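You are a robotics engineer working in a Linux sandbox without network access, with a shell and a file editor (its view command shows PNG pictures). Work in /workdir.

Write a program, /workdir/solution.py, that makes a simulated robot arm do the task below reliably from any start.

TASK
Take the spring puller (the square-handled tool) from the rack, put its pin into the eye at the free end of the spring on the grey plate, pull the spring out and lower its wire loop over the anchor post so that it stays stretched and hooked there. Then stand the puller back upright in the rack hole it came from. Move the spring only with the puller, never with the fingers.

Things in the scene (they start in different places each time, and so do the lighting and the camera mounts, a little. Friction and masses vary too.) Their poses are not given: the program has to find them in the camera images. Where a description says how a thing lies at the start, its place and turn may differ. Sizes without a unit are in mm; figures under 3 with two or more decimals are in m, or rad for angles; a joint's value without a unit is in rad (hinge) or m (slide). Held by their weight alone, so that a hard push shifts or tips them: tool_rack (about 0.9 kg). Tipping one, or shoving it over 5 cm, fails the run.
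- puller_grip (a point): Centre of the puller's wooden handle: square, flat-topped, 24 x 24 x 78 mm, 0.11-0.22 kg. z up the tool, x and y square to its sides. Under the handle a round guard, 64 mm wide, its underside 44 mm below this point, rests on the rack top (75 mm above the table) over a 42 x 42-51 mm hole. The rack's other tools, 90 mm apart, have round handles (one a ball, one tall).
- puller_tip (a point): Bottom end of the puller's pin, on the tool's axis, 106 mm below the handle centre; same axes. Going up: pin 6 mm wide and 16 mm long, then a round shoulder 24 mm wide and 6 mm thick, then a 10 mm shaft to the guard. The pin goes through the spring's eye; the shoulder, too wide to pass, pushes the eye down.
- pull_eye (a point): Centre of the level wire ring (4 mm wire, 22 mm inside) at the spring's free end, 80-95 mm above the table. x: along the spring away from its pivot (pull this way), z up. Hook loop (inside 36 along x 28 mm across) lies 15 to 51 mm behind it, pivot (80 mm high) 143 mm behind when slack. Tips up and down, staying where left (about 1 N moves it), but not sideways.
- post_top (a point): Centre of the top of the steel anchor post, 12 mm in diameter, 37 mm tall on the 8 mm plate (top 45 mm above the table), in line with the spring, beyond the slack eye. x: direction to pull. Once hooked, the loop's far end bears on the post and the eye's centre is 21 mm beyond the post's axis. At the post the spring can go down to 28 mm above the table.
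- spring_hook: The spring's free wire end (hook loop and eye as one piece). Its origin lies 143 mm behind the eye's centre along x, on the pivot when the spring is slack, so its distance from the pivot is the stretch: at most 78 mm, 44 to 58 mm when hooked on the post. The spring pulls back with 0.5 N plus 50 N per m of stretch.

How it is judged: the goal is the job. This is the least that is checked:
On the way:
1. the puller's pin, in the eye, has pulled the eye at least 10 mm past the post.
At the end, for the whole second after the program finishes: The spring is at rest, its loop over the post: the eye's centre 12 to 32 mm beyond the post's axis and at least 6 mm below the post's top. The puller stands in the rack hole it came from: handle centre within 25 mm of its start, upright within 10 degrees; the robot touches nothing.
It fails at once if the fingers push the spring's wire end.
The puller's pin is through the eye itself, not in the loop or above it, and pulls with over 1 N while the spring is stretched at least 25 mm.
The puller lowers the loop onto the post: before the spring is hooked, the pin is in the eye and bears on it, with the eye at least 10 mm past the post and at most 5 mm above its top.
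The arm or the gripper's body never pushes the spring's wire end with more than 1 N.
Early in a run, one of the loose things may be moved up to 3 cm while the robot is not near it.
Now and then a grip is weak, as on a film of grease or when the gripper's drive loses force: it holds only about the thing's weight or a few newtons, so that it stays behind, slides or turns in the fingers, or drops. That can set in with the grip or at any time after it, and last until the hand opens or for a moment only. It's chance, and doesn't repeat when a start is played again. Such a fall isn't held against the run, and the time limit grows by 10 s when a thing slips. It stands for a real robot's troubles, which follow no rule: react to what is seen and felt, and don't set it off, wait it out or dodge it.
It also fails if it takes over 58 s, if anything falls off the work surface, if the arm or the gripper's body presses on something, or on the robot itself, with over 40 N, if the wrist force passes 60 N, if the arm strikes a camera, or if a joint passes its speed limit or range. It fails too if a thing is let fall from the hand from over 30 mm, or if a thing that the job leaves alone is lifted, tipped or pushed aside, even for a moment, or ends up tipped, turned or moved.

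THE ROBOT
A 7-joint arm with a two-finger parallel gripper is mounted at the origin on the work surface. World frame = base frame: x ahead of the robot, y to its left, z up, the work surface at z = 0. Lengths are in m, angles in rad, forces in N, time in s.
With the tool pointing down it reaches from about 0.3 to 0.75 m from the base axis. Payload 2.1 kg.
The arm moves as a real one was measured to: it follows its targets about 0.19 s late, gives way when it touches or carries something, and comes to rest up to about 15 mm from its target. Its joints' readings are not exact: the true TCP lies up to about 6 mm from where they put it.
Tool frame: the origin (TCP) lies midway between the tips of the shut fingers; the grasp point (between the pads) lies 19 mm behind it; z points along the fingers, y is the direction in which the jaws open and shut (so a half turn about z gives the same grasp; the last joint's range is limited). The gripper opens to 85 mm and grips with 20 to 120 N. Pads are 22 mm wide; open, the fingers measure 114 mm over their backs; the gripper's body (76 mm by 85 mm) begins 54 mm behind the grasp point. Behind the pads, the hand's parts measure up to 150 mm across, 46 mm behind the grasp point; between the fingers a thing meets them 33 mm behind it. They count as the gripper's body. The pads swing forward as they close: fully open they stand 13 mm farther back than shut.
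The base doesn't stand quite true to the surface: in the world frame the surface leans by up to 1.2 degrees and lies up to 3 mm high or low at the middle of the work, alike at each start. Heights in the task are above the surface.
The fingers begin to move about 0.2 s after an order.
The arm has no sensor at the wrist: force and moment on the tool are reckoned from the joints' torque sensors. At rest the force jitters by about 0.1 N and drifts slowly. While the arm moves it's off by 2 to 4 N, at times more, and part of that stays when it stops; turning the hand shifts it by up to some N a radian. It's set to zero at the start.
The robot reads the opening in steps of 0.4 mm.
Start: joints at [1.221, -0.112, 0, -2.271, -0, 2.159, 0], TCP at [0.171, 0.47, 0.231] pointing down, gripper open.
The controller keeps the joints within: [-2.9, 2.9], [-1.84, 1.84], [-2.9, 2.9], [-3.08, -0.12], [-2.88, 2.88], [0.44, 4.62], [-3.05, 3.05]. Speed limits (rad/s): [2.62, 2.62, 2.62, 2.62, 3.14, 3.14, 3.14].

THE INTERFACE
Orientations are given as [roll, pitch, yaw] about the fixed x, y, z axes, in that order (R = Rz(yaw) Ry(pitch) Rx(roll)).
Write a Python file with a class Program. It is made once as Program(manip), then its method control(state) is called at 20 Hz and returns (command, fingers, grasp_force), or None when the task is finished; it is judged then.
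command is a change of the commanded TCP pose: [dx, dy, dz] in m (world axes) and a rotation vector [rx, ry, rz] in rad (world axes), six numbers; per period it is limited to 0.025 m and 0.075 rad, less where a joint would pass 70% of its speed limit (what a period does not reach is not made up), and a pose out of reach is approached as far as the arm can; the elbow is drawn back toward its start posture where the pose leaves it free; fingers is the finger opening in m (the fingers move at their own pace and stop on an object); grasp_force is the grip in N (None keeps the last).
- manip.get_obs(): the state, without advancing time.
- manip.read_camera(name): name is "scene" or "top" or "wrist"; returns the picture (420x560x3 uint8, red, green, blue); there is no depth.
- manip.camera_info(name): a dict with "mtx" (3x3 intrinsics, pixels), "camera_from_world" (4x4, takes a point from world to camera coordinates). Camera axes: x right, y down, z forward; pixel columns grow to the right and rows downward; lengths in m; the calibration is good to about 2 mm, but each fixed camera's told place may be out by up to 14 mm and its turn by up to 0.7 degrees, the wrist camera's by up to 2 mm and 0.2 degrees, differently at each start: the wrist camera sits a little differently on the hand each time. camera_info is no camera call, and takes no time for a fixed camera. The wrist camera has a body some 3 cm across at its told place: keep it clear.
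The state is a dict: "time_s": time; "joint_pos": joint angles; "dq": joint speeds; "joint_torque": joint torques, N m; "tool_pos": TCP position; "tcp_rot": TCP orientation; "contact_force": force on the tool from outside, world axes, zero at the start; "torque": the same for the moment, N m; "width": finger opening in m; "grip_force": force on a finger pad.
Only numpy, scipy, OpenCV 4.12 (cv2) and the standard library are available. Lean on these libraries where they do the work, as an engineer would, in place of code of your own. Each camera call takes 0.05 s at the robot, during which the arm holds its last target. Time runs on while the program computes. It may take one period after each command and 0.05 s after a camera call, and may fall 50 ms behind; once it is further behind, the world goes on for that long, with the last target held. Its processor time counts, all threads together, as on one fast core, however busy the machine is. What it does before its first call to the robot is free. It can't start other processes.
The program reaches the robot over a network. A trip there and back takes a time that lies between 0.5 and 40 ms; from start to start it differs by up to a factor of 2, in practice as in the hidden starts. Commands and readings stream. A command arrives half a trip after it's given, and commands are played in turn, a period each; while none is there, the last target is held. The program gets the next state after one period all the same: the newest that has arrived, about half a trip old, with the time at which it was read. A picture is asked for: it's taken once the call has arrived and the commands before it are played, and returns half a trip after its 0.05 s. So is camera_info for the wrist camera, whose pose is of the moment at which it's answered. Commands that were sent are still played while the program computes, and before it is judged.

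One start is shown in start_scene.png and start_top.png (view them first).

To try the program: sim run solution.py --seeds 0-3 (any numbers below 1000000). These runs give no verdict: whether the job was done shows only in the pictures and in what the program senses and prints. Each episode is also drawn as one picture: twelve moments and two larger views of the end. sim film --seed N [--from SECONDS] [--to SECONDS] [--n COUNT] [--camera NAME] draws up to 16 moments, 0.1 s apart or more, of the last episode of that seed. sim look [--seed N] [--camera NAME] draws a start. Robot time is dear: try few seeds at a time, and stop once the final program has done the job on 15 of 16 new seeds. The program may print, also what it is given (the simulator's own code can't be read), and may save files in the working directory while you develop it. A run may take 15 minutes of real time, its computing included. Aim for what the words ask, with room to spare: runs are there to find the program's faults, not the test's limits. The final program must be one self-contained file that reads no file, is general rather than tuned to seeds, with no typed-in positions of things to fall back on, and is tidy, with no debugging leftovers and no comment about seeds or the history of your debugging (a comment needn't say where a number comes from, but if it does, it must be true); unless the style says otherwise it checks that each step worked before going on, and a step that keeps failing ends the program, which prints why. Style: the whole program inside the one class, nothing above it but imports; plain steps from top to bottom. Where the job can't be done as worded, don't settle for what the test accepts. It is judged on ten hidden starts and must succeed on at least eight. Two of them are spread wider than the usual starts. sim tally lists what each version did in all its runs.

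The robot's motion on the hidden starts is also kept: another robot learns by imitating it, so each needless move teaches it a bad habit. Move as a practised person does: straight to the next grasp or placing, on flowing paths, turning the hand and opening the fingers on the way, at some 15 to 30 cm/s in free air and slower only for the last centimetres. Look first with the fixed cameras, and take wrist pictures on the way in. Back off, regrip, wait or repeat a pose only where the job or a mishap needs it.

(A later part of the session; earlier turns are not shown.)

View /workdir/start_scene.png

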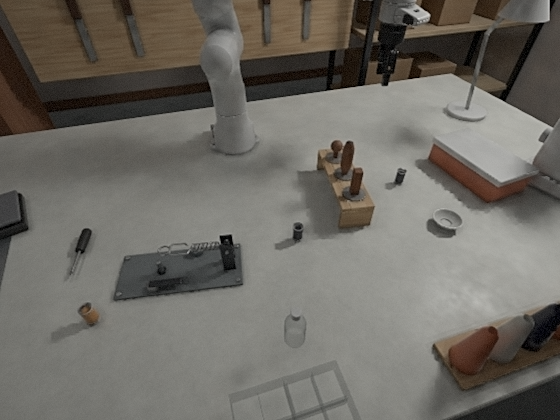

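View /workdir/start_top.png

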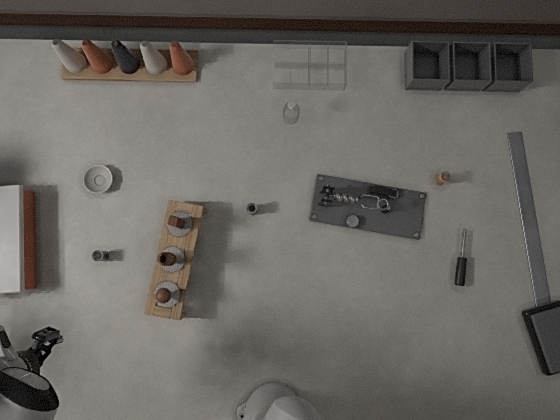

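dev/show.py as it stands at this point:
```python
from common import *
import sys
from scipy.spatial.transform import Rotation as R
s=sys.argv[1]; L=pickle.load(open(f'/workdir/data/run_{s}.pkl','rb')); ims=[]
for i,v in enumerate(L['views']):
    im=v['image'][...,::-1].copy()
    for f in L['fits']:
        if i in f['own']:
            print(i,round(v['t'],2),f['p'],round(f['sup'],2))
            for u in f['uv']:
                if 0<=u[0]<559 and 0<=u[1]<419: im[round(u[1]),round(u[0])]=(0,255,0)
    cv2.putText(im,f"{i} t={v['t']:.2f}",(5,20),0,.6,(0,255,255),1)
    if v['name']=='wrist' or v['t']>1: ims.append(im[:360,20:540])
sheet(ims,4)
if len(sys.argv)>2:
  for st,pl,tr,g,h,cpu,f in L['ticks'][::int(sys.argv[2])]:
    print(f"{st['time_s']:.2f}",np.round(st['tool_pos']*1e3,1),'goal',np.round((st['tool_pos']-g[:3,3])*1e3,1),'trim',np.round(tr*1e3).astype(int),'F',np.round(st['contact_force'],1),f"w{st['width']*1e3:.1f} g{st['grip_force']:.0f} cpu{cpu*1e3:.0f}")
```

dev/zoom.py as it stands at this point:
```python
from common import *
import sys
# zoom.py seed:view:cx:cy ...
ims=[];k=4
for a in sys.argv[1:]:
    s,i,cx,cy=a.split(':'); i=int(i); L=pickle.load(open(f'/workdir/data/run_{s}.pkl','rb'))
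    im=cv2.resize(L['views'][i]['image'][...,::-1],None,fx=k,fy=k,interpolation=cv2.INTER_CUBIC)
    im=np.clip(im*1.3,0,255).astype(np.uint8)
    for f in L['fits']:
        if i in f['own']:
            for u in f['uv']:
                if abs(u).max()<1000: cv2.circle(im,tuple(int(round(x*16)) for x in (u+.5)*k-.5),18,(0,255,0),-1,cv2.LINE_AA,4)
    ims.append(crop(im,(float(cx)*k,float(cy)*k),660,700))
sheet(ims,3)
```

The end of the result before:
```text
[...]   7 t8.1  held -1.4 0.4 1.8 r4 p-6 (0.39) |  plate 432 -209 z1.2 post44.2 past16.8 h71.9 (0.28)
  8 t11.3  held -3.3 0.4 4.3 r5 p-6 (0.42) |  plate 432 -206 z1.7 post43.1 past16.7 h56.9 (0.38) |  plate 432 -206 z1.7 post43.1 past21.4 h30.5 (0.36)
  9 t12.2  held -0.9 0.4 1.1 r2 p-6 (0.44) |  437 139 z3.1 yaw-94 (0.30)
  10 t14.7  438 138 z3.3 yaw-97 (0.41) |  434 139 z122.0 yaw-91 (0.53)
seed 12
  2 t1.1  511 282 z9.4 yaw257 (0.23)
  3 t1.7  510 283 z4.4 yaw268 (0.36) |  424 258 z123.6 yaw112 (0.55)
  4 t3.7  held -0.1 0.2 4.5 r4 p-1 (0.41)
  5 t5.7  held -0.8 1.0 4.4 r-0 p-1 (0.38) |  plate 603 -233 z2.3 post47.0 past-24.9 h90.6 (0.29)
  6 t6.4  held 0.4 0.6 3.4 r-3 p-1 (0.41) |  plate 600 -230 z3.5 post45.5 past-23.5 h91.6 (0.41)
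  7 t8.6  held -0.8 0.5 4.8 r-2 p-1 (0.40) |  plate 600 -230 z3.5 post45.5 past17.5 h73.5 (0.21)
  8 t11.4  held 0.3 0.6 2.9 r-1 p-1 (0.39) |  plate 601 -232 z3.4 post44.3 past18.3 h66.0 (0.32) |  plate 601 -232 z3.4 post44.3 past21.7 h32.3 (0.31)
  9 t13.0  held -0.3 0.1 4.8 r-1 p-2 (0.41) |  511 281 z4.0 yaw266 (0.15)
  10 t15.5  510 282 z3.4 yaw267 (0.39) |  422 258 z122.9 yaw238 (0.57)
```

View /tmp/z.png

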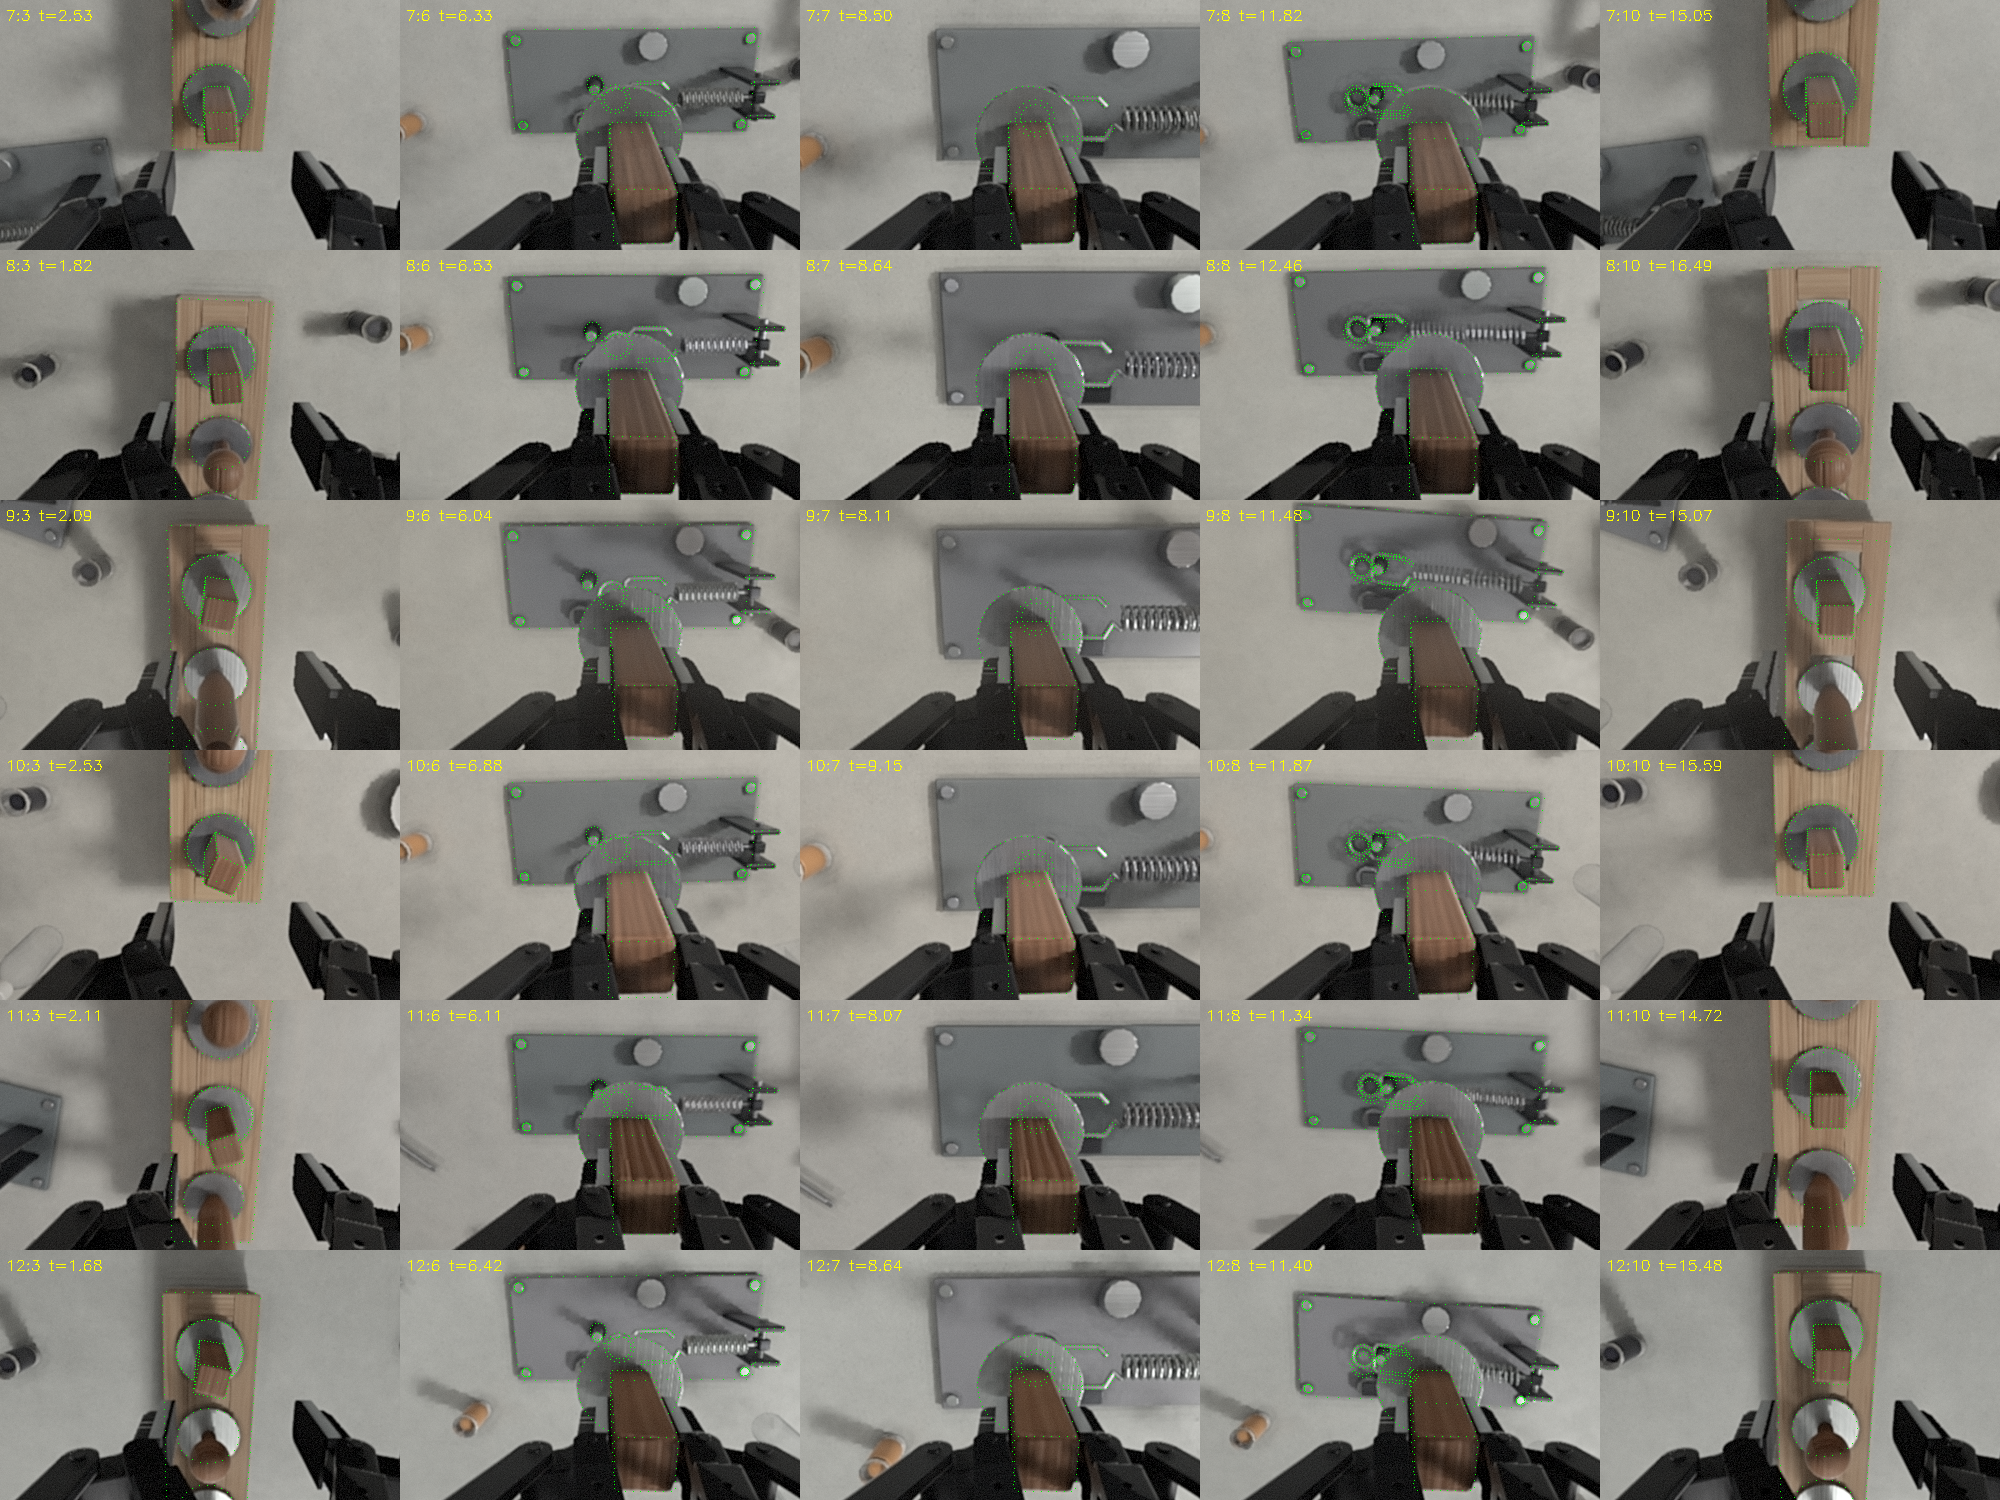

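```bash
cd /workdir/dev; python3 show.py 8 2 | awk '$1>15.0 && /goal/'; python3 show.py 9 2 | grep goal; python3 zoom.py 8:9:310:255 8:8:310:255 9:3:310:200 9:10:310:200 9:9:330:200 9:4:310:200
```

View /tmp/z.png

```text
15.04 [431.1 261.6 180.3] goal [1.9 0 71] trim [  5   2   5  -2 -13  -8] F [-0.7 3.9 -1.7] w23.1 g88 cpu0
15.14 [430.1 261.3 162.7] goal [0.9 -0.3 53.5] trim [  5   2   5  -2 -14  -8] F [-0.9 3.6 0.7] w23.1 g88 cpu2
15.24 [429.1 261.5 146.7] goal [-0.1 -0.1 37.4] trim [  5   2   5  -2 -14  -8] F [-0.3 4.2 -0.1] w23.1 g88 cpu2
15.34 [428.6 261.7 132.9] goal [-0.7 0.1 23.6] trim [  5   2   5  -2 -14  -8] F [-1.8 4.3 -1.1] w23.1 g88 cpu3
15.44 [428.5 261.8 121.8] goal [-0.8 0.3 12.5] trim [  5   2   5  -2 -15  -7] F [-0.2 4.5 -2.3] w23.1 g88 cpu0
15.54 [429.1 262.1 114.9] goal [-0.2 0.5 5.6] trim [  5   2   5  -2 -16  -7] F [-1.4 3.9 4.7] w23.1 g89 cpu0
15.64 [430.5 262.5 115.1] goal [1.2 0.9 5.8] trim [  5   2   4  -2 -16  -7] F [-1.2 4.4 -0.5] w26.6 g0 cpu0
15.74 [430.9 262.6 114.9] goal [1.6 1.1 -84.4] trim [  5   1   3  -1 -17  -7] F [-1 4.5 -0.5] w41.2 g0 cpu3
15.84 [431 262.7 114.3] goal [1.8 1.1 -84.9] trim [  4   1   1  -1 -17  -6] F [-0.8 4.5 -0] w55.4 g0 cpu0
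15.94 [430.6 262.4 113.5] goal [1.3 0.8 -85.8] trim [  4   1   0  -1 -17  -6] F [-0.4 4.7 -0.5] w56.1 g0 cpu0
16.04 [431 262.5 114.5] goal [1.8 1 -84.8] trim [  3   1   0  -1 -17  -6] F [-0.6 4.4 -1.9] w56.1 g0 cpu1
16.14 [433.3 263 121.6] goal [4.1 1.4 -77.7] trim [  3   0   1  -1 -17  -6] F [-1.5 3.6 -3.6] w56.1 g0 cpu2
16.24 [435.6 262.2 138] goal [6.3 0.6 -61.3] trim [  2   0   2  -1 -16  -6] F [-1.3 3.1 -2] w56.1 g0 cpu1
16.34 [437.5 261.8 161.4] goal [8.2 0.2 -37.9] trim [  1   0   3  -1 -16  -5] F [-1 5.1 -1.7] w56.1 g0 cpu1
16.44 [437.9 262 184.4] goal [8.7 0.4 -14.9] trim [  0   0   4   0 -14  -5] F [-1.2 4.8 0.6] w56.1 g0 cpu0
16.60 [435.4 262.2 203] goal [6.1 0.6 3.7] trim [  0   0   3   0 -13  -4] F [-0.1 5.5 -0.4] w56.1 g0 cpu86
0.00 [171.1 469.1 229.6] goal [-316.4 263.2 5.6] trim [0 0 0 0 0 0] F [0 0 0] w85.6 g0 cpu304
0.42 [171.1 469.1 229.6] goal [-316.4 263.2 5.6] trim [ 1 -1  0  0  0 -1] F [-0.1 -0.1 0] w85.6 g0 cpu2
0.53 [172.3 468.4 229.3] goal [-315.2 262.5 5.3] trim [ 2 -2  0  0  0 -2] F [-3 1.4 0.6] w85.6 g0 cpu2
0.62 [186 459.4 226.9] goal [-301.5 253.5 2.9] trim [ 4 -4  0  0  0 -3] F [-4.3 2 -2.7] w75.6 g0 cpu0
0.72 [214.5 439.7 224.2] goal [-273 233.8 0.2] trim [ 4 -4  1  1  0 -3] F [-1.3 0 -2] w61.4 g0 cpu0
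0.82 [244.7 416.7 223.3] goal [-242.8 210.8 -0.7] trim [ 3 -5  1  1 -1 -3] F [-0.9 0.1 -1.6] w56.1 g0 cpu2
0.93 [269.6 395.1 224] goal [-217.9 189.3 -0] trim [ 2 -4  2  2 -1 -2] F [-0.4 0.1 -1.2] w56.1 g0 cpu1
1.02 [289.6 375.8 225.3] goal [-197.9 170 1.3] trim [ 1 -3  2  2 -2  0] F [0 -0.3 -2.2] w56.1 g0 cpu2
1.12 [308.4 357.4 226.3] goal [-179.2 151.6 2.3] trim [ 0 -3  2  2 -2  0] F [-1.3 -0.5 -2] w56.1 g0 cpu0
1.23 [328.4 338.4 226.7] goal [-159.1 132.5 2.7] trim [-1 -2  2  3 -3  1] F [-1.9 1.6 -0.1] w56.1 g0 cpu0
1.32 [349.1 317.6 226.4] goal [-138.4 111.7 2.4] trim [-1 -2  2  3 -3  2] F [-1.1 -0.9 -1.1] w56.1 g0 cpu1
1.43 [369.5 296 226.4] goal [-118 90.2 2.4] trim [-1 -1  2  3 -4  3] F [-2.6 -0.8 -2] w56.1 g0 cpu1
1.52 [389.7 275.5 227] goal [-97.9 69.6 3] trim [-1 -1  2  3 -4  4] F [-0.7 -1.3 -2.1] w56.1 g0 cpu0
1.69 [422.4 246.4 227.8] goal [-65.2 40.6 3.8] trim [-1  0  2  2 -4  4] F [-1 -0.9 -1.3] w56.1 g0 cpu72
1.79 [437.8 234.3 227.3] goal [-49.8 28.4 3.3] trim [ 0  1  1  2 -4  5] F [-2.6 -0.5 -2.3] w56.1 g0 cpu0
1.89 [453.3 223 226.6] goal [-34.3 17.2 2.6] trim [ 1  2  1  2 -4  5] F [-1.7 -0.2 -1.4] w56.1 g0 cpu2
1.99 [467.7 212.7 225.6] goal [-19.8 6.8 1.6] trim [ 2  2  1  3 -4  5] F [-2.5 -1.6 -1.7] w56.1 g0 cpu2
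2.09 [478.4 205.8 224.4] goal [-9.2 -0.1 0.4] trim [ 2  3  1  4 -4  5] F [-1.6 -2.1 -2.4] w56.1 g0 cpu7
2.26 [486.5 202.5 222.5] goal [9.7 5.8 -1.5] trim [ 3  4  1  5 -3  5] F [-0.9 -2.2 -1.7] w56.1 g0 cpu0
2.36 [487.3 203.8 222.3] goal [10.5 7.2 98.8] trim [ 3  5  2  6 -2  6] F [-2.2 -1.8 -1.9] w56.1 g0 cpu2
2.46 [487 205.8 222.6] goal [10.3 9.1 99.2] trim [ 3  5  2  7 -2  6] F [-2.1 -1 -1.8] w56.1 g0 cpu0
2.56 [486.9 206.3 222.7] goal [10.1 9.6 99.2] trim [ 3  4  2  8 -1  5] F [-2.3 -1.1 -2.2] w56.1 g0 cpu0
2.66 [486 204.2 220.8] goal [9.3 7.5 97.4] trim [ 3  4  2  9 -1  5] F [-1.3 -0.2 -0.6] w56.1 g0 cpu2
2.76 [484.1 200.9 213.4] goal [7.3 4.2 89.9] trim [ 2  4  2  9 -1  4] F [-1.7 -0.8 0.4] w56.1 g0 cpu0
2.86 [481.4 198.1 199.3] goal [4.6 1.4 75.9] trim [ 2  4  2 10 -1  3] F [-0.2 -0.2 0.2] w56.1 g0 cpu0
2.96 [478.6 196.8 180.6] goal [1.9 0.1 57.2] trim [ 1  4  1 10 -1  2] F [-1.4 -0.5 0.3] w56.1 g0 cpu0
3.06 [476.5 196.5 160.5] goal [-0.3 -0.2 37.1] trim [ 1  4  1 10 -1  1] F [-1.4 -1.4 -0.4] w56.1 g0 cpu0
3.16 [475.3 196.6 142.4] goal [-1.5 -0.1 18.9] trim [ 2  4  1 10 -1  0] F [-0.1 -0.6 -2.3] w56.1 g0 cpu3
3.26 [475 196.7 129] goal [-1.8 -0 5.6] trim [ 2  4  1 11 -2 -1] F [-1 0.2 -2.5] w56.1 g0 cpu0
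3.36 [475.4 196.6 122.3] goal [-1.4 -0.1 -1.2] trim [ 2  4  2 12 -2 -2] F [-1.7 -1.2 -3.4] w52.5 g0 cpu0
3.46 [475.8 196.4 121.1] goal [-0.9 -0.3 -2.3] trim [ 2  4  3 13 -3 -3] F [-1.4 -1.6 -2.5] w37.6 g0 cpu2
3.56 [476.7 196.4 121.4] goal [-0 -0.3 -137] trim [ 3  4  3 14 -4 -4] F [-3 -0.8 5.6] w23.4 g68 cpu3
3.66 [477.4 196.5 122.2] goal [0.7 -0.1 -136.2] trim [ 3  5  3 15 -5 -4] F [-1.3 -1.1 -4.4] w23.1 g87 cpu0
3.76 [477.4 196.6 122.2] goal [0.6 -0.1 -136.3] trim [ 3  5  4 16 -5 -5] F [-1.2 -1.2 -4] w23.1 g87 cpu0
3.86 [477.5 197 122.6] goal [0.7 0.3 -135.8] trim [ 3  5  4 16 -6 -6] F [-0.9 -1.8 -5.1] w23.1 g87 cpu0
3.96 [479.4 198.5 127] goal [2.7 1.8 -131.5] trim [ 2  5  5 16 -6 -6] F [-0.9 -1.4 -5.2] w23.1 g87 cpu3
4.06 [481 200.4 138.1] goal [4.3 3.7 -120.3] trim [ 2  4  6 16 -6 -7] F [-0.6 1.4 -5.3] w23.1 g87 cpu0
4.16 [480.9 201.8 155.8] goal [4.2 5.1 -102.6] trim [ 1  4  7 16 -5 -7] F [-0.2 -0.4 -13.6] w23.1 g92 cpu0
4.33 [478 202.4 187.6] goal [-45.7 342.8 -62.8] trim [ 1  3  8 15 -6 -7] F [-2.8 -1 -3.5] w23.1 g93 cpu34
4.42 [479.2 203 211.3] goal [-44.5 343.4 -39.1] trim [ 1  2  9 14 -6 -7] F [-2.3 0.7 -4.5] w23.1 g92 cpu2
4.53 [480 202.7 236.7] goal [-43.8 343.1 -13.7] trim [ 1  1 10 13 -6 -7] F [-1.2 -1.3 -2.6] w23.1 g93 cpu0
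4.62 [480.5 200.4 256.5] goal [-43.3 340.7 6.1] trim [ 0  0  9 11 -6 -7] F [-1.2 -1.3 -0.5] w23.1 g93 cpu2
4.72 [481 192.9 265.2] goal [-42.7 333.2 14.8] trim [-1 -1  8  9 -5 -7] F [-1 -1.6 -1.3] w23.1 g93 cpu0
4.83 [483.3 179.8 265.4] goal [-40.4 320.1 15] trim [-2 -2  7  8 -5 -6] F [-1.6 0.9 -1.8] w23.1 g93 cpu2
4.92 [485.7 160.9 260.7] goal [-38.1 301.3 10.4] trim [-2 -2  6  7 -4 -5] F [-1.8 0.7 -1.2] w23.1 g93 cpu3
5.03 [488.6 136.8 255.9] goal [-35.1 277.2 5.5] trim [-2 -2  6  7 -4 -4] F [-2.3 -0.1 -2.2] w23.1 g93 cpu1
5.12 [492.6 108.9 253.3] goal [-31.2 249.3 3] trim [-3 -2  7  7 -4 -3] F [-1.3 -0 -4.1] w23.1 g93 cpu0
5.22 [496.9 78.7 253] goal [-26.8 219 2.7] trim [-3 -2  7  6 -5 -3] F [-1.1 0.4 -2.6] w23.1 g93 cpu1
5.33 [500.8 47.4 253.7] goal [-22.9 187.7 3.3] trim [-3 -1  7  6 -5 -2] F [-0.8 -1.5 -2.6] w23.1 g93 cpu2
5.49 [503.1 -3.9 253.4] goal [-7.9 148 -1.1] trim [-3 -1  7  6 -5 -1] F [-1.2 -2.8 -4] w23.1 g93 cpu82
5.59 [502.4 -27.9 253.2] goal [-8.6 123.9 -1.3] trim [-3  0  7  5 -5  0] F [-2.2 0.7 -2.3] w23.1 g93 cpu0
5.69 [503.3 -51.8 254] goal [-7.6 100 29.5] trim [-2 -1  7  5 -5  0] F [-1 0.3 -3.8] w23.1 g93 cpu0
5.79 [506 -80.8 254.9] goal [-4.9 71 30.4] trim [-2 -1  7  4 -5  1] F [-0.8 -1.5 -2.7] w23.1 g93 cpu3
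5.89 [508 -109.3 255.1] goal [-2.9 42.5 30.6] trim [-1 -1  6  4 -4  1] F [-1.5 -2.7 -3.6] w23.1 g93 cpu0
5.99 [508.2 -132.4 253.8] goal [-2.8 19.5 29.4] trim [ 0  0  6  4 -4  2] F [-2.2 -0.5 -2.4] w23.1 g93 cpu2
6.16 [504.7 -151.9 247.1] goal [-5 -1.7 35.4] trim [ 1  1  6  4 -4  2] F [-2 -1.8 -2.6] w23.1 g93 cpu71
6.26 [503.7 -153.7 242.4] goal [-6 -3.5 30.6] trim [ 3  1  6  5 -5  3] F [-1.2 -2 -2.5] w23.1 g93 cpu3
6.36 [506 -152.1 237.1] goal [-3.7 -1.9 25.3] trim [ 4  1  5  5 -5  4] F [-2.1 -2.6 -3] w23.1 g93 cpu0
6.46 [509.1 -149.9 230.8] goal [-0.6 0.3 19.1] trim [ 5  1  4  6 -6  4] F [-0.9 -2.2 -3] w23.1 g93 cpu0
6.56 [511.1 -148.8 224] goal [1.4 1.4 12.2] trim [ 5  1  4  6 -8  4] F [-0.7 -1.4 -2.8] w23.1 g93 cpu2
6.66 [511.7 -148.8 217.5] goal [2 1.4 49.2] trim [ 5  1  4  7 -9  4] F [-0.4 -1.2 -2.1] w23.1 g93 cpu0
6.76 [511.1 -149.6 212.9] goal [1.5 0.6 44.6] trim [  5   1   4   8 -10   5] F [-0.9 -1.3 -3.5] w23.1 g93 cpu2
6.86 [510.5 -150.4 211.2] goal [0.9 -0.3 42.9] trim [  5   1   4   8 -12   5] F [-1.6 -1.5 -2.7] w23.1 g93 cpu0
6.96 [510.8 -150.9 210.7] goal [1.2 -0.7 42.4] trim [  5   1   4   9 -13   5] F [-1.4 -2 -2.1] w23.1 g93 cpu1
7.06 [511.3 -150.4 208.2] goal [1.7 -0.3 40] trim [  5   1   4   9 -14   6] F [-2.2 -2.2 -1.5] w23.1 g93 cpu0
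7.16 [511.3 -149.6 202.1] goal [1.7 0.6 33.8] trim [  5   1   3   9 -14   6] F [-1.1 -2.5 -2.2] w23.1 g93 cpu0
7.26 [510.7 -148.9 192.5] goal [-11.5 65.6 36.3] trim [  5   1   3  10 -14   6] F [-1.6 -1.1 -3.3] w23.1 g93 cpu0
7.36 [509.9 -148.7 181.6] goal [-12.3 65.8 25.4] trim [  5   1   3  10 -15   6] F [-1.1 -2.4 -1.8] w23.1 g93 cpu0
7.46 [509.9 -149.3 172.9] goal [-12.3 65.3 16.6] trim [  5   1   3  10 -15   6] F [-1.3 -0.8 -2.4] w23.1 g93 cpu0
7.56 [510 -151.5 167.9] goal [-12.2 63 11.7] trim [  5   1   3  10 -16   6] F [-1.3 -0.5 -1.9] w23.1 g93 cpu0
7.66 [509.6 -156.9 165.7] goal [-12.6 57.7 9.4] trim [  5   1   3  10 -16   6] F [-1.6 -0.2 -2.4] w23.1 g93 cpu1
7.76 [509.6 -164.9 165.2] goal [-12.5 49.6 9] trim [  6   1   3  10 -16   6] F [-0.3 1.4 -2.1] w23.1 g93 cpu0
7.86 [511.2 -174.7 165] goal [-11 39.9 8.8] trim [  6   1   3  10 -16   6] F [-1.6 0.8 -3.2] w23.1 g93 cpu0
7.96 [513.4 -185.3 163.7] goal [-8.7 29.2 7.5] trim [  7   1   3  10 -16   6] F [-1.7 2.1 -2.2] w23.1 g93 cpu0
8.06 [515.9 -195.7 161.5] goal [-6.2 18.8 5.3] trim [  7   0   2   9 -16   6] F [-2.3 0.6 -3] w23.1 g93 cpu0
8.23 [520 -209.3 156.7] goal [-2.5 6.4 37.5] trim [  7   0   2   9 -16   7] F [-3.7 2.2 -2.4] w23.1 g93 cpu38
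8.33 [521.6 -212.7 154.6] goal [-0.9 3 35.4] trim [  7   0   3   8 -16   7] F [-4 1.6 -2.5] w23.1 g93 cpu0
8.43 [522.7 -213.3 153.6] goal [0.2 2.5 34.4] trim [  7   0   3   7 -16   7] F [-4.6 1.8 -2.6] w23.1 g93 cpu0
8.53 [523 -212.8 153.1] goal [0.5 3 33.8] trim [  9  -9   4   6 -16   7] F [-4.9 1.5 -2.5] w23.1 g93 cpu0
8.63 [522.5 -212.9 151.7] goal [-0 2.9 32.5] trim [  9 -10   4   5 -16   7] F [-4.3 2.3 -1.6] w23.1 g93 cpu0
8.73 [521.8 -213.4 148.5] goal [-0.7 2.4 29.3] trim [  9 -10   4   5 -16   7] F [-2.8 2.7 -1] w23.1 g93 cpu2
8.83 [522.5 -214.3 143.1] goal [-0 1.4 23.9] trim [  9 -11   4   4 -17   7] F [-2.5 2.5 -0.7] w23.1 g93 cpu3
8.93 [523.2 -215.2 135.6] goal [0.7 0.5 16.3] trim [  9 -11   3   3 -17   7] F [-2 1.6 -1.8] w23.1 g93 cpu0
9.03 [523.8 -215.9 127.4] goal [4.5 -16.6 6.2] trim [  9 -11   3   2 -18   7] F [-2.3 2 -2.3] w23.1 g93 cpu1
9.13 [524.1 -216.2 121.1] goal [4.8 -16.9 -0.2] trim [  9 -11   2   1 -19   7] F [-2.6 1.2 -1] w23.1 g93 cpu0
9.23 [524.4 -215.9 118.1] goal [5.1 -16.6 -3.2] trim [  9 -12   3   0 -20   7] F [-2.4 1 0.1] w23.1 g93 cpu3
9.33 [524.9 -214.3 117.6] goal [5.6 -15.1 -3.6] trim [  9 -12   3  -1 -21   7] F [-3.4 1.3 -0.1] w23.1 g93 cpu1
9.43 [525.1 -210.8 116.8] goal [5.8 -11.5 -4.5] trim [  8 -12   4  -2 -23   6] F [-3.2 0.2 -1] w23.1 g93 cpu0
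9.53 [524.4 -205.6 115.9] goal [5.1 -6.3 -5.4] trim [  8 -13   4  -3 -24   5] F [-2.9 -1.8 -1.6] w23.1 g93 cpu0
9.63 [525.2 -203.4 116.8] goal [5.9 -4.1 -4.4] trim [  7 -13   5  -4 -24   4] F [-2.4 -3.6 -1.9] w23.1 g93 cpu0
9.73 [525.4 -203 118.5] goal [6.1 -3.7 -2.7] trim [  5 -12   6  -5 -24   3] F [-2.3 -2.8 -2.4] w23.1 g93 cpu0
9.83 [525.1 -202.3 119.7] goal [5.8 -3.1 -1.5] trim [  4 -12   6  -6 -24   2] F [-2.1 -2.7 -2.2] w23.1 g93 cpu0
9.93 [524 -201.6 120.3] goal [4.7 -2.3 -0.9] trim [  1  -4   7  -8 -23   1] F [-1.5 -2.6 -2.5] w23.1 g93 cpu0
10.03 [522.2 -200.9 120.5] goal [2.9 -1.6 -0.7] trim [  0  -3   7  -9 -22   0] F [-1.2 -2.3 -3.3] w23.1 g93 cpu0
10.13 [520.6 -200.3 120.5] goal [1.3 -1.1 -133.7] trim [ -1  -3   7 -10 -22   0] F [-1.2 -2.5 -2.8] w23.1 g93 cpu0
10.23 [519.5 -200.1 120.7] goal [0.3 -0.8 -133.6] trim [ -1  -3   7 -10 -21  -1] F [-1.3 -2.3 -2.6] w23.1 g93 cpu1
10.33 [519.2 -200.2 120.9] goal [-0.1 -0.9 -133.3] trim [ -1  -3   7 -11 -21  -1] F [-1.2 -2.3 -3] w23.1 g93 cpu0
10.43 [519.6 -200.4 122.3] goal [0.3 -1.2 -131.9] trim [ -1  -3   7 -12 -20  -2] F [-1.6 -2 -3.6] w23.1 g93 cpu0
10.53 [521.3 -201 127.2] goal [2 -1.7 -127] trim [ -2  -3   8 -12 -20  -2] F [-1.9 -1.5 -4.9] w23.1 g93 cpu0
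10.63 [522.2 -200.9 137.2] goal [2.9 -1.6 -117] trim [ -2  -3   8 -12 -19  -2] F [-2.2 -1.9 -5.4] w23.1 g93 cpu2
10.73 [521.6 -200.1 153.6] goal [46.5 -396 -106.3] trim [ -3  -3   8 -12 -18  -2] F [-1.6 -1.5 -4.7] w23.1 g93 cpu0
10.83 [521.1 -199.5 175.4] goal [46 -395.4 -84.5] trim [ -3  -3   9 -12 -17  -3] F [-1.1 -0.8 -3.4] w23.1 g93 cpu0
10.93 [520.7 -199.2 199.5] goal [45.6 -395.1 -60.4] trim [ -4  -3   9 -12 -16  -3] F [-1.5 -1.3 -3.7] w23.1 g93 cpu0
11.03 [520 -197.8 222] goal [44.9 -393.7 -37.9] trim [ -4  -3   8 -12 -15  -3] F [-0.9 -3.3 -4.2] w23.1 g93 cpu2
11.13 [518.9 -192.6 239.8] goal [43.8 -388.5 -20.1] trim [ -5  -3   8 -12 -13  -3] F [-2.9 -3.2 -2.5] w23.1 g93 cpu2
11.23 [517.7 -182.4 251.5] goal [42.6 -378.3 -8.5] trim [ -5  -3   7 -12 -12  -4] F [-2.1 -3.4 -1.5] w23.1 g93 cpu0
11.33 [517.8 -167.5 257.1] goal [42.7 -363.4 -2.8] trim [ -5  -3   7 -13 -11  -4] F [-1.3 -3.1 -1.1] w23.1 g93 cpu0
11.43 [517.4 -147.1 257.3] goal [42.3 -343 -2.6] trim [ -6  -3   6 -13 -10  -4] F [-1.3 -3.8 -1.9] w23.1 g93 cpu0
11.60 [513.1 -103.3 253.9] goal [38 -299.2 -6] trim [ -7  -4   6 -13  -9  -4] F [-1 -2.7 -2.7] w23.1 g93 cpu77
11.70 [509.6 -79 253.5] goal [34.5 -274.9 -6.4] trim [ -7  -4   7 -13  -9  -4] F [-1.5 -3.2 -3.7] w23.1 g93 cpu2
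11.80 [506 -53.2 254.2] goal [30.9 -249.1 -5.7] trim [ -7  -4   7 -13  -9  -5] F [-1.4 -3.4 -3.3] w23.1 g93 cpu0
11.90 [502.1 -19.1 255.7] goal [27 -215 -4.3] trim [ -8  -3   7 -13  -9  -5] F [-0.9 -5.3 -2.6] w23.1 g93 cpu0
12.00 [497.6 17.3 257.2] goal [22.5 -178.6 -2.7] trim [ -8  -4   7 -13  -9  -5] F [-0.4 -2.7 -2.4] w23.1 g93 cpu2
12.10 [492.5 50.9 258.3] goal [17.4 -145 -1.6] trim [ -8  -4   7 -13  -8  -6] F [-1.7 -2 -2.5] w23.1 g93 cpu0
12.20 [487.7 80.2 259] goal [12.6 -115.7 -0.9] trim [ -8  -5   7 -12  -8  -6] F [-0.7 -0.8 -1.9] w23.1 g93 cpu0
12.30 [482.8 105.7 258.8] goal [7.7 -90.2 -1.1] trim [ -8  -5   7 -11  -8  -7] F [-0.5 -0.9 -2.7] w23.1 g93 cpu5
12.47 [474 140 258.4] goal [-0.9 -55.7 -2.1] trim [ -7  -5   7 -10  -7  -7] F [-1.8 -1.5 -1.7] w23.1 g93 cpu0
12.57 [470.5 155.3 259.1] goal [-4.4 -40.4 133.6] trim [-7 -4  7 -9 -6 -7] F [-0 -3 -2] w23.1 g93 cpu3
12.67 [468.6 171.2 260.6] goal [-6.3 -24.5 135.1] trim [-6 -2  7 -8 -5 -8] F [-1.6 -2.1 -2.1] w23.1 g93 cpu3
12.77 [467.8 184 261.4] goal [-7.1 -11.7 135.9] trim [-5 -1  7 -7 -4 -8] F [-1.5 -1.7 -2.3] w23.1 g93 cpu2
12.87 [467.2 190.8 259.4] goal [-7.7 -4.9 133.9] trim [-4  0  6 -6 -2 -8] F [-1.6 -2.6 -1.7] w23.1 g93 cpu2
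12.97 [466 192.5 253.5] goal [-8.9 -3.2 128] trim [-2  1  6 -5 -1 -9] F [-1.6 -2.6 -0.7] w23.1 g93 cpu1
13.07 [466.8 193.3 244.8] goal [-8.1 -2.4 119.3] trim [-1  2  6 -3 -1 -9] F [-1.5 -1.7 -1.2] w23.1 g93 cpu0
13.17 [469.9 194.6 232.4] goal [-5 -1.1 106.9] trim [ 0  2  5 -3 -2 -9] F [-1.3 -3.1 -1.7] w23.1 g93 cpu1
13.27 [472.2 195.9 216.3] goal [-2.7 0.2 90.8] trim [ 0  2  5 -2 -2 -9] F [-1.1 -3 -2.7] w23.1 g93 cpu0
13.37 [472.8 197.1 197.9] goal [-2.1 1.4 72.4] trim [ 1  2  5 -2 -3 -9] F [-2.6 -2 -2] w23.1 g93 cpu1
13.47 [472.4 197.7 179.6] goal [-2.5 2.1 54.1] trim [ 1  2  5 -3 -3 -9] F [-1.3 -1.7 -3.1] w23.1 g93 cpu0
13.57 [472 197.6 163] goal [-2.9 2 37.5] trim [ 2  1  5 -3 -4 -9] F [-1.5 -1.7 -3.7] w23.1 g93 cpu2
13.67 [471.9 197.2 148.9] goal [-3 1.5 23.4] trim [ 2  1  5 -3 -5 -9] F [-1.1 -0.8 -3.3] w23.1 g93 cpu3
13.77 [472.3 196.7 138.1] goal [-2.6 1 12.6] trim [ 3  1  5 -4 -6 -8] F [-0.8 -2.7 -4.1] w23.1 g93 cpu0
13.87 [472.9 196.4 130.7] goal [-2 0.7 5.2] trim [ 4  1  5 -4 -7 -8] F [-0.7 -2 -3.3] w23.1 g93 cpu1
13.97 [473.7 196.2 127.3] goal [-1.2 0.6 1.8] trim [ 4  0  5 -4 -9 -8] F [-0.8 -2.4 -3.4] w23.1 g93 cpu0
14.07 [474.4 196 126.7] goal [-0.5 0.4 1.2] trim [  4   0   5  -5 -11  -7] F [-1.2 -2.4 -3.2] w23.1 g93 cpu1
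14.17 [475.1 196.1 126.8] goal [0.2 0.4 1.3] trim [  4   0   4  -5 -12  -7] F [-1.1 -2.2 -3.3] w23.1 g93 cpu0
14.27 [475.8 196.5 127] goal [0.9 0.8 -88.5] trim [  4   0   4  -5 -13  -7] F [-1.2 -2 -2.2] w33.7 g0 cpu4
14.37 [476.3 196.9 127.1] goal [1.4 1.2 -88.4] trim [  4   0   4  -6 -14  -7] F [-0.8 -2.2 -2.4] w48.6 g0 cpu1
14.47 [476.5 197 127.1] goal [1.6 1.3 -88.4] trim [  4  -1   3  -6 -15  -6] F [-0.7 -2.5 -2.5] w56.1 g0 cpu0
14.57 [476.8 197 127.9] goal [1.9 1.3 -87.6] trim [  3  -1   3  -6 -16  -6] F [-0.6 -2.2 -3.1] w56.1 g0 cpu0
14.67 [478.8 197.2 133.7] goal [3.9 1.5 -81.8] trim [  3  -1   3  -7 -16  -6] F [-0.3 -2.9 -4.5] w56.1 g0 cpu0
14.77 [480.2 196.7 147.8] goal [5.3 1 -67.7] trim [  2  -1   4  -7 -15  -6] F [-1.3 -1.8 -3.1] w56.1 g0 cpu0
14.87 [481.4 196 169.9] goal [6.5 0.3 -45.6] trim [  1  -1   5  -7 -15  -6] F [-1.1 -0.2 -2.4] w56.1 g0 cpu3
14.97 [482.1 195.4 194.1] goal [7.2 -0.3 -21.4] trim [  1  -1   5  -6 -14  -6] F [-0.5 -1.5 -0.6] w56.1 g0 cpu1
15.07 [481.6 194.9 212.6] goal [6.7 -0.8 -2.9] trim [  0  -1   4  -6 -12  -6] F [-1 -0.5 -0.4] w56.1 g0 cpu8
```

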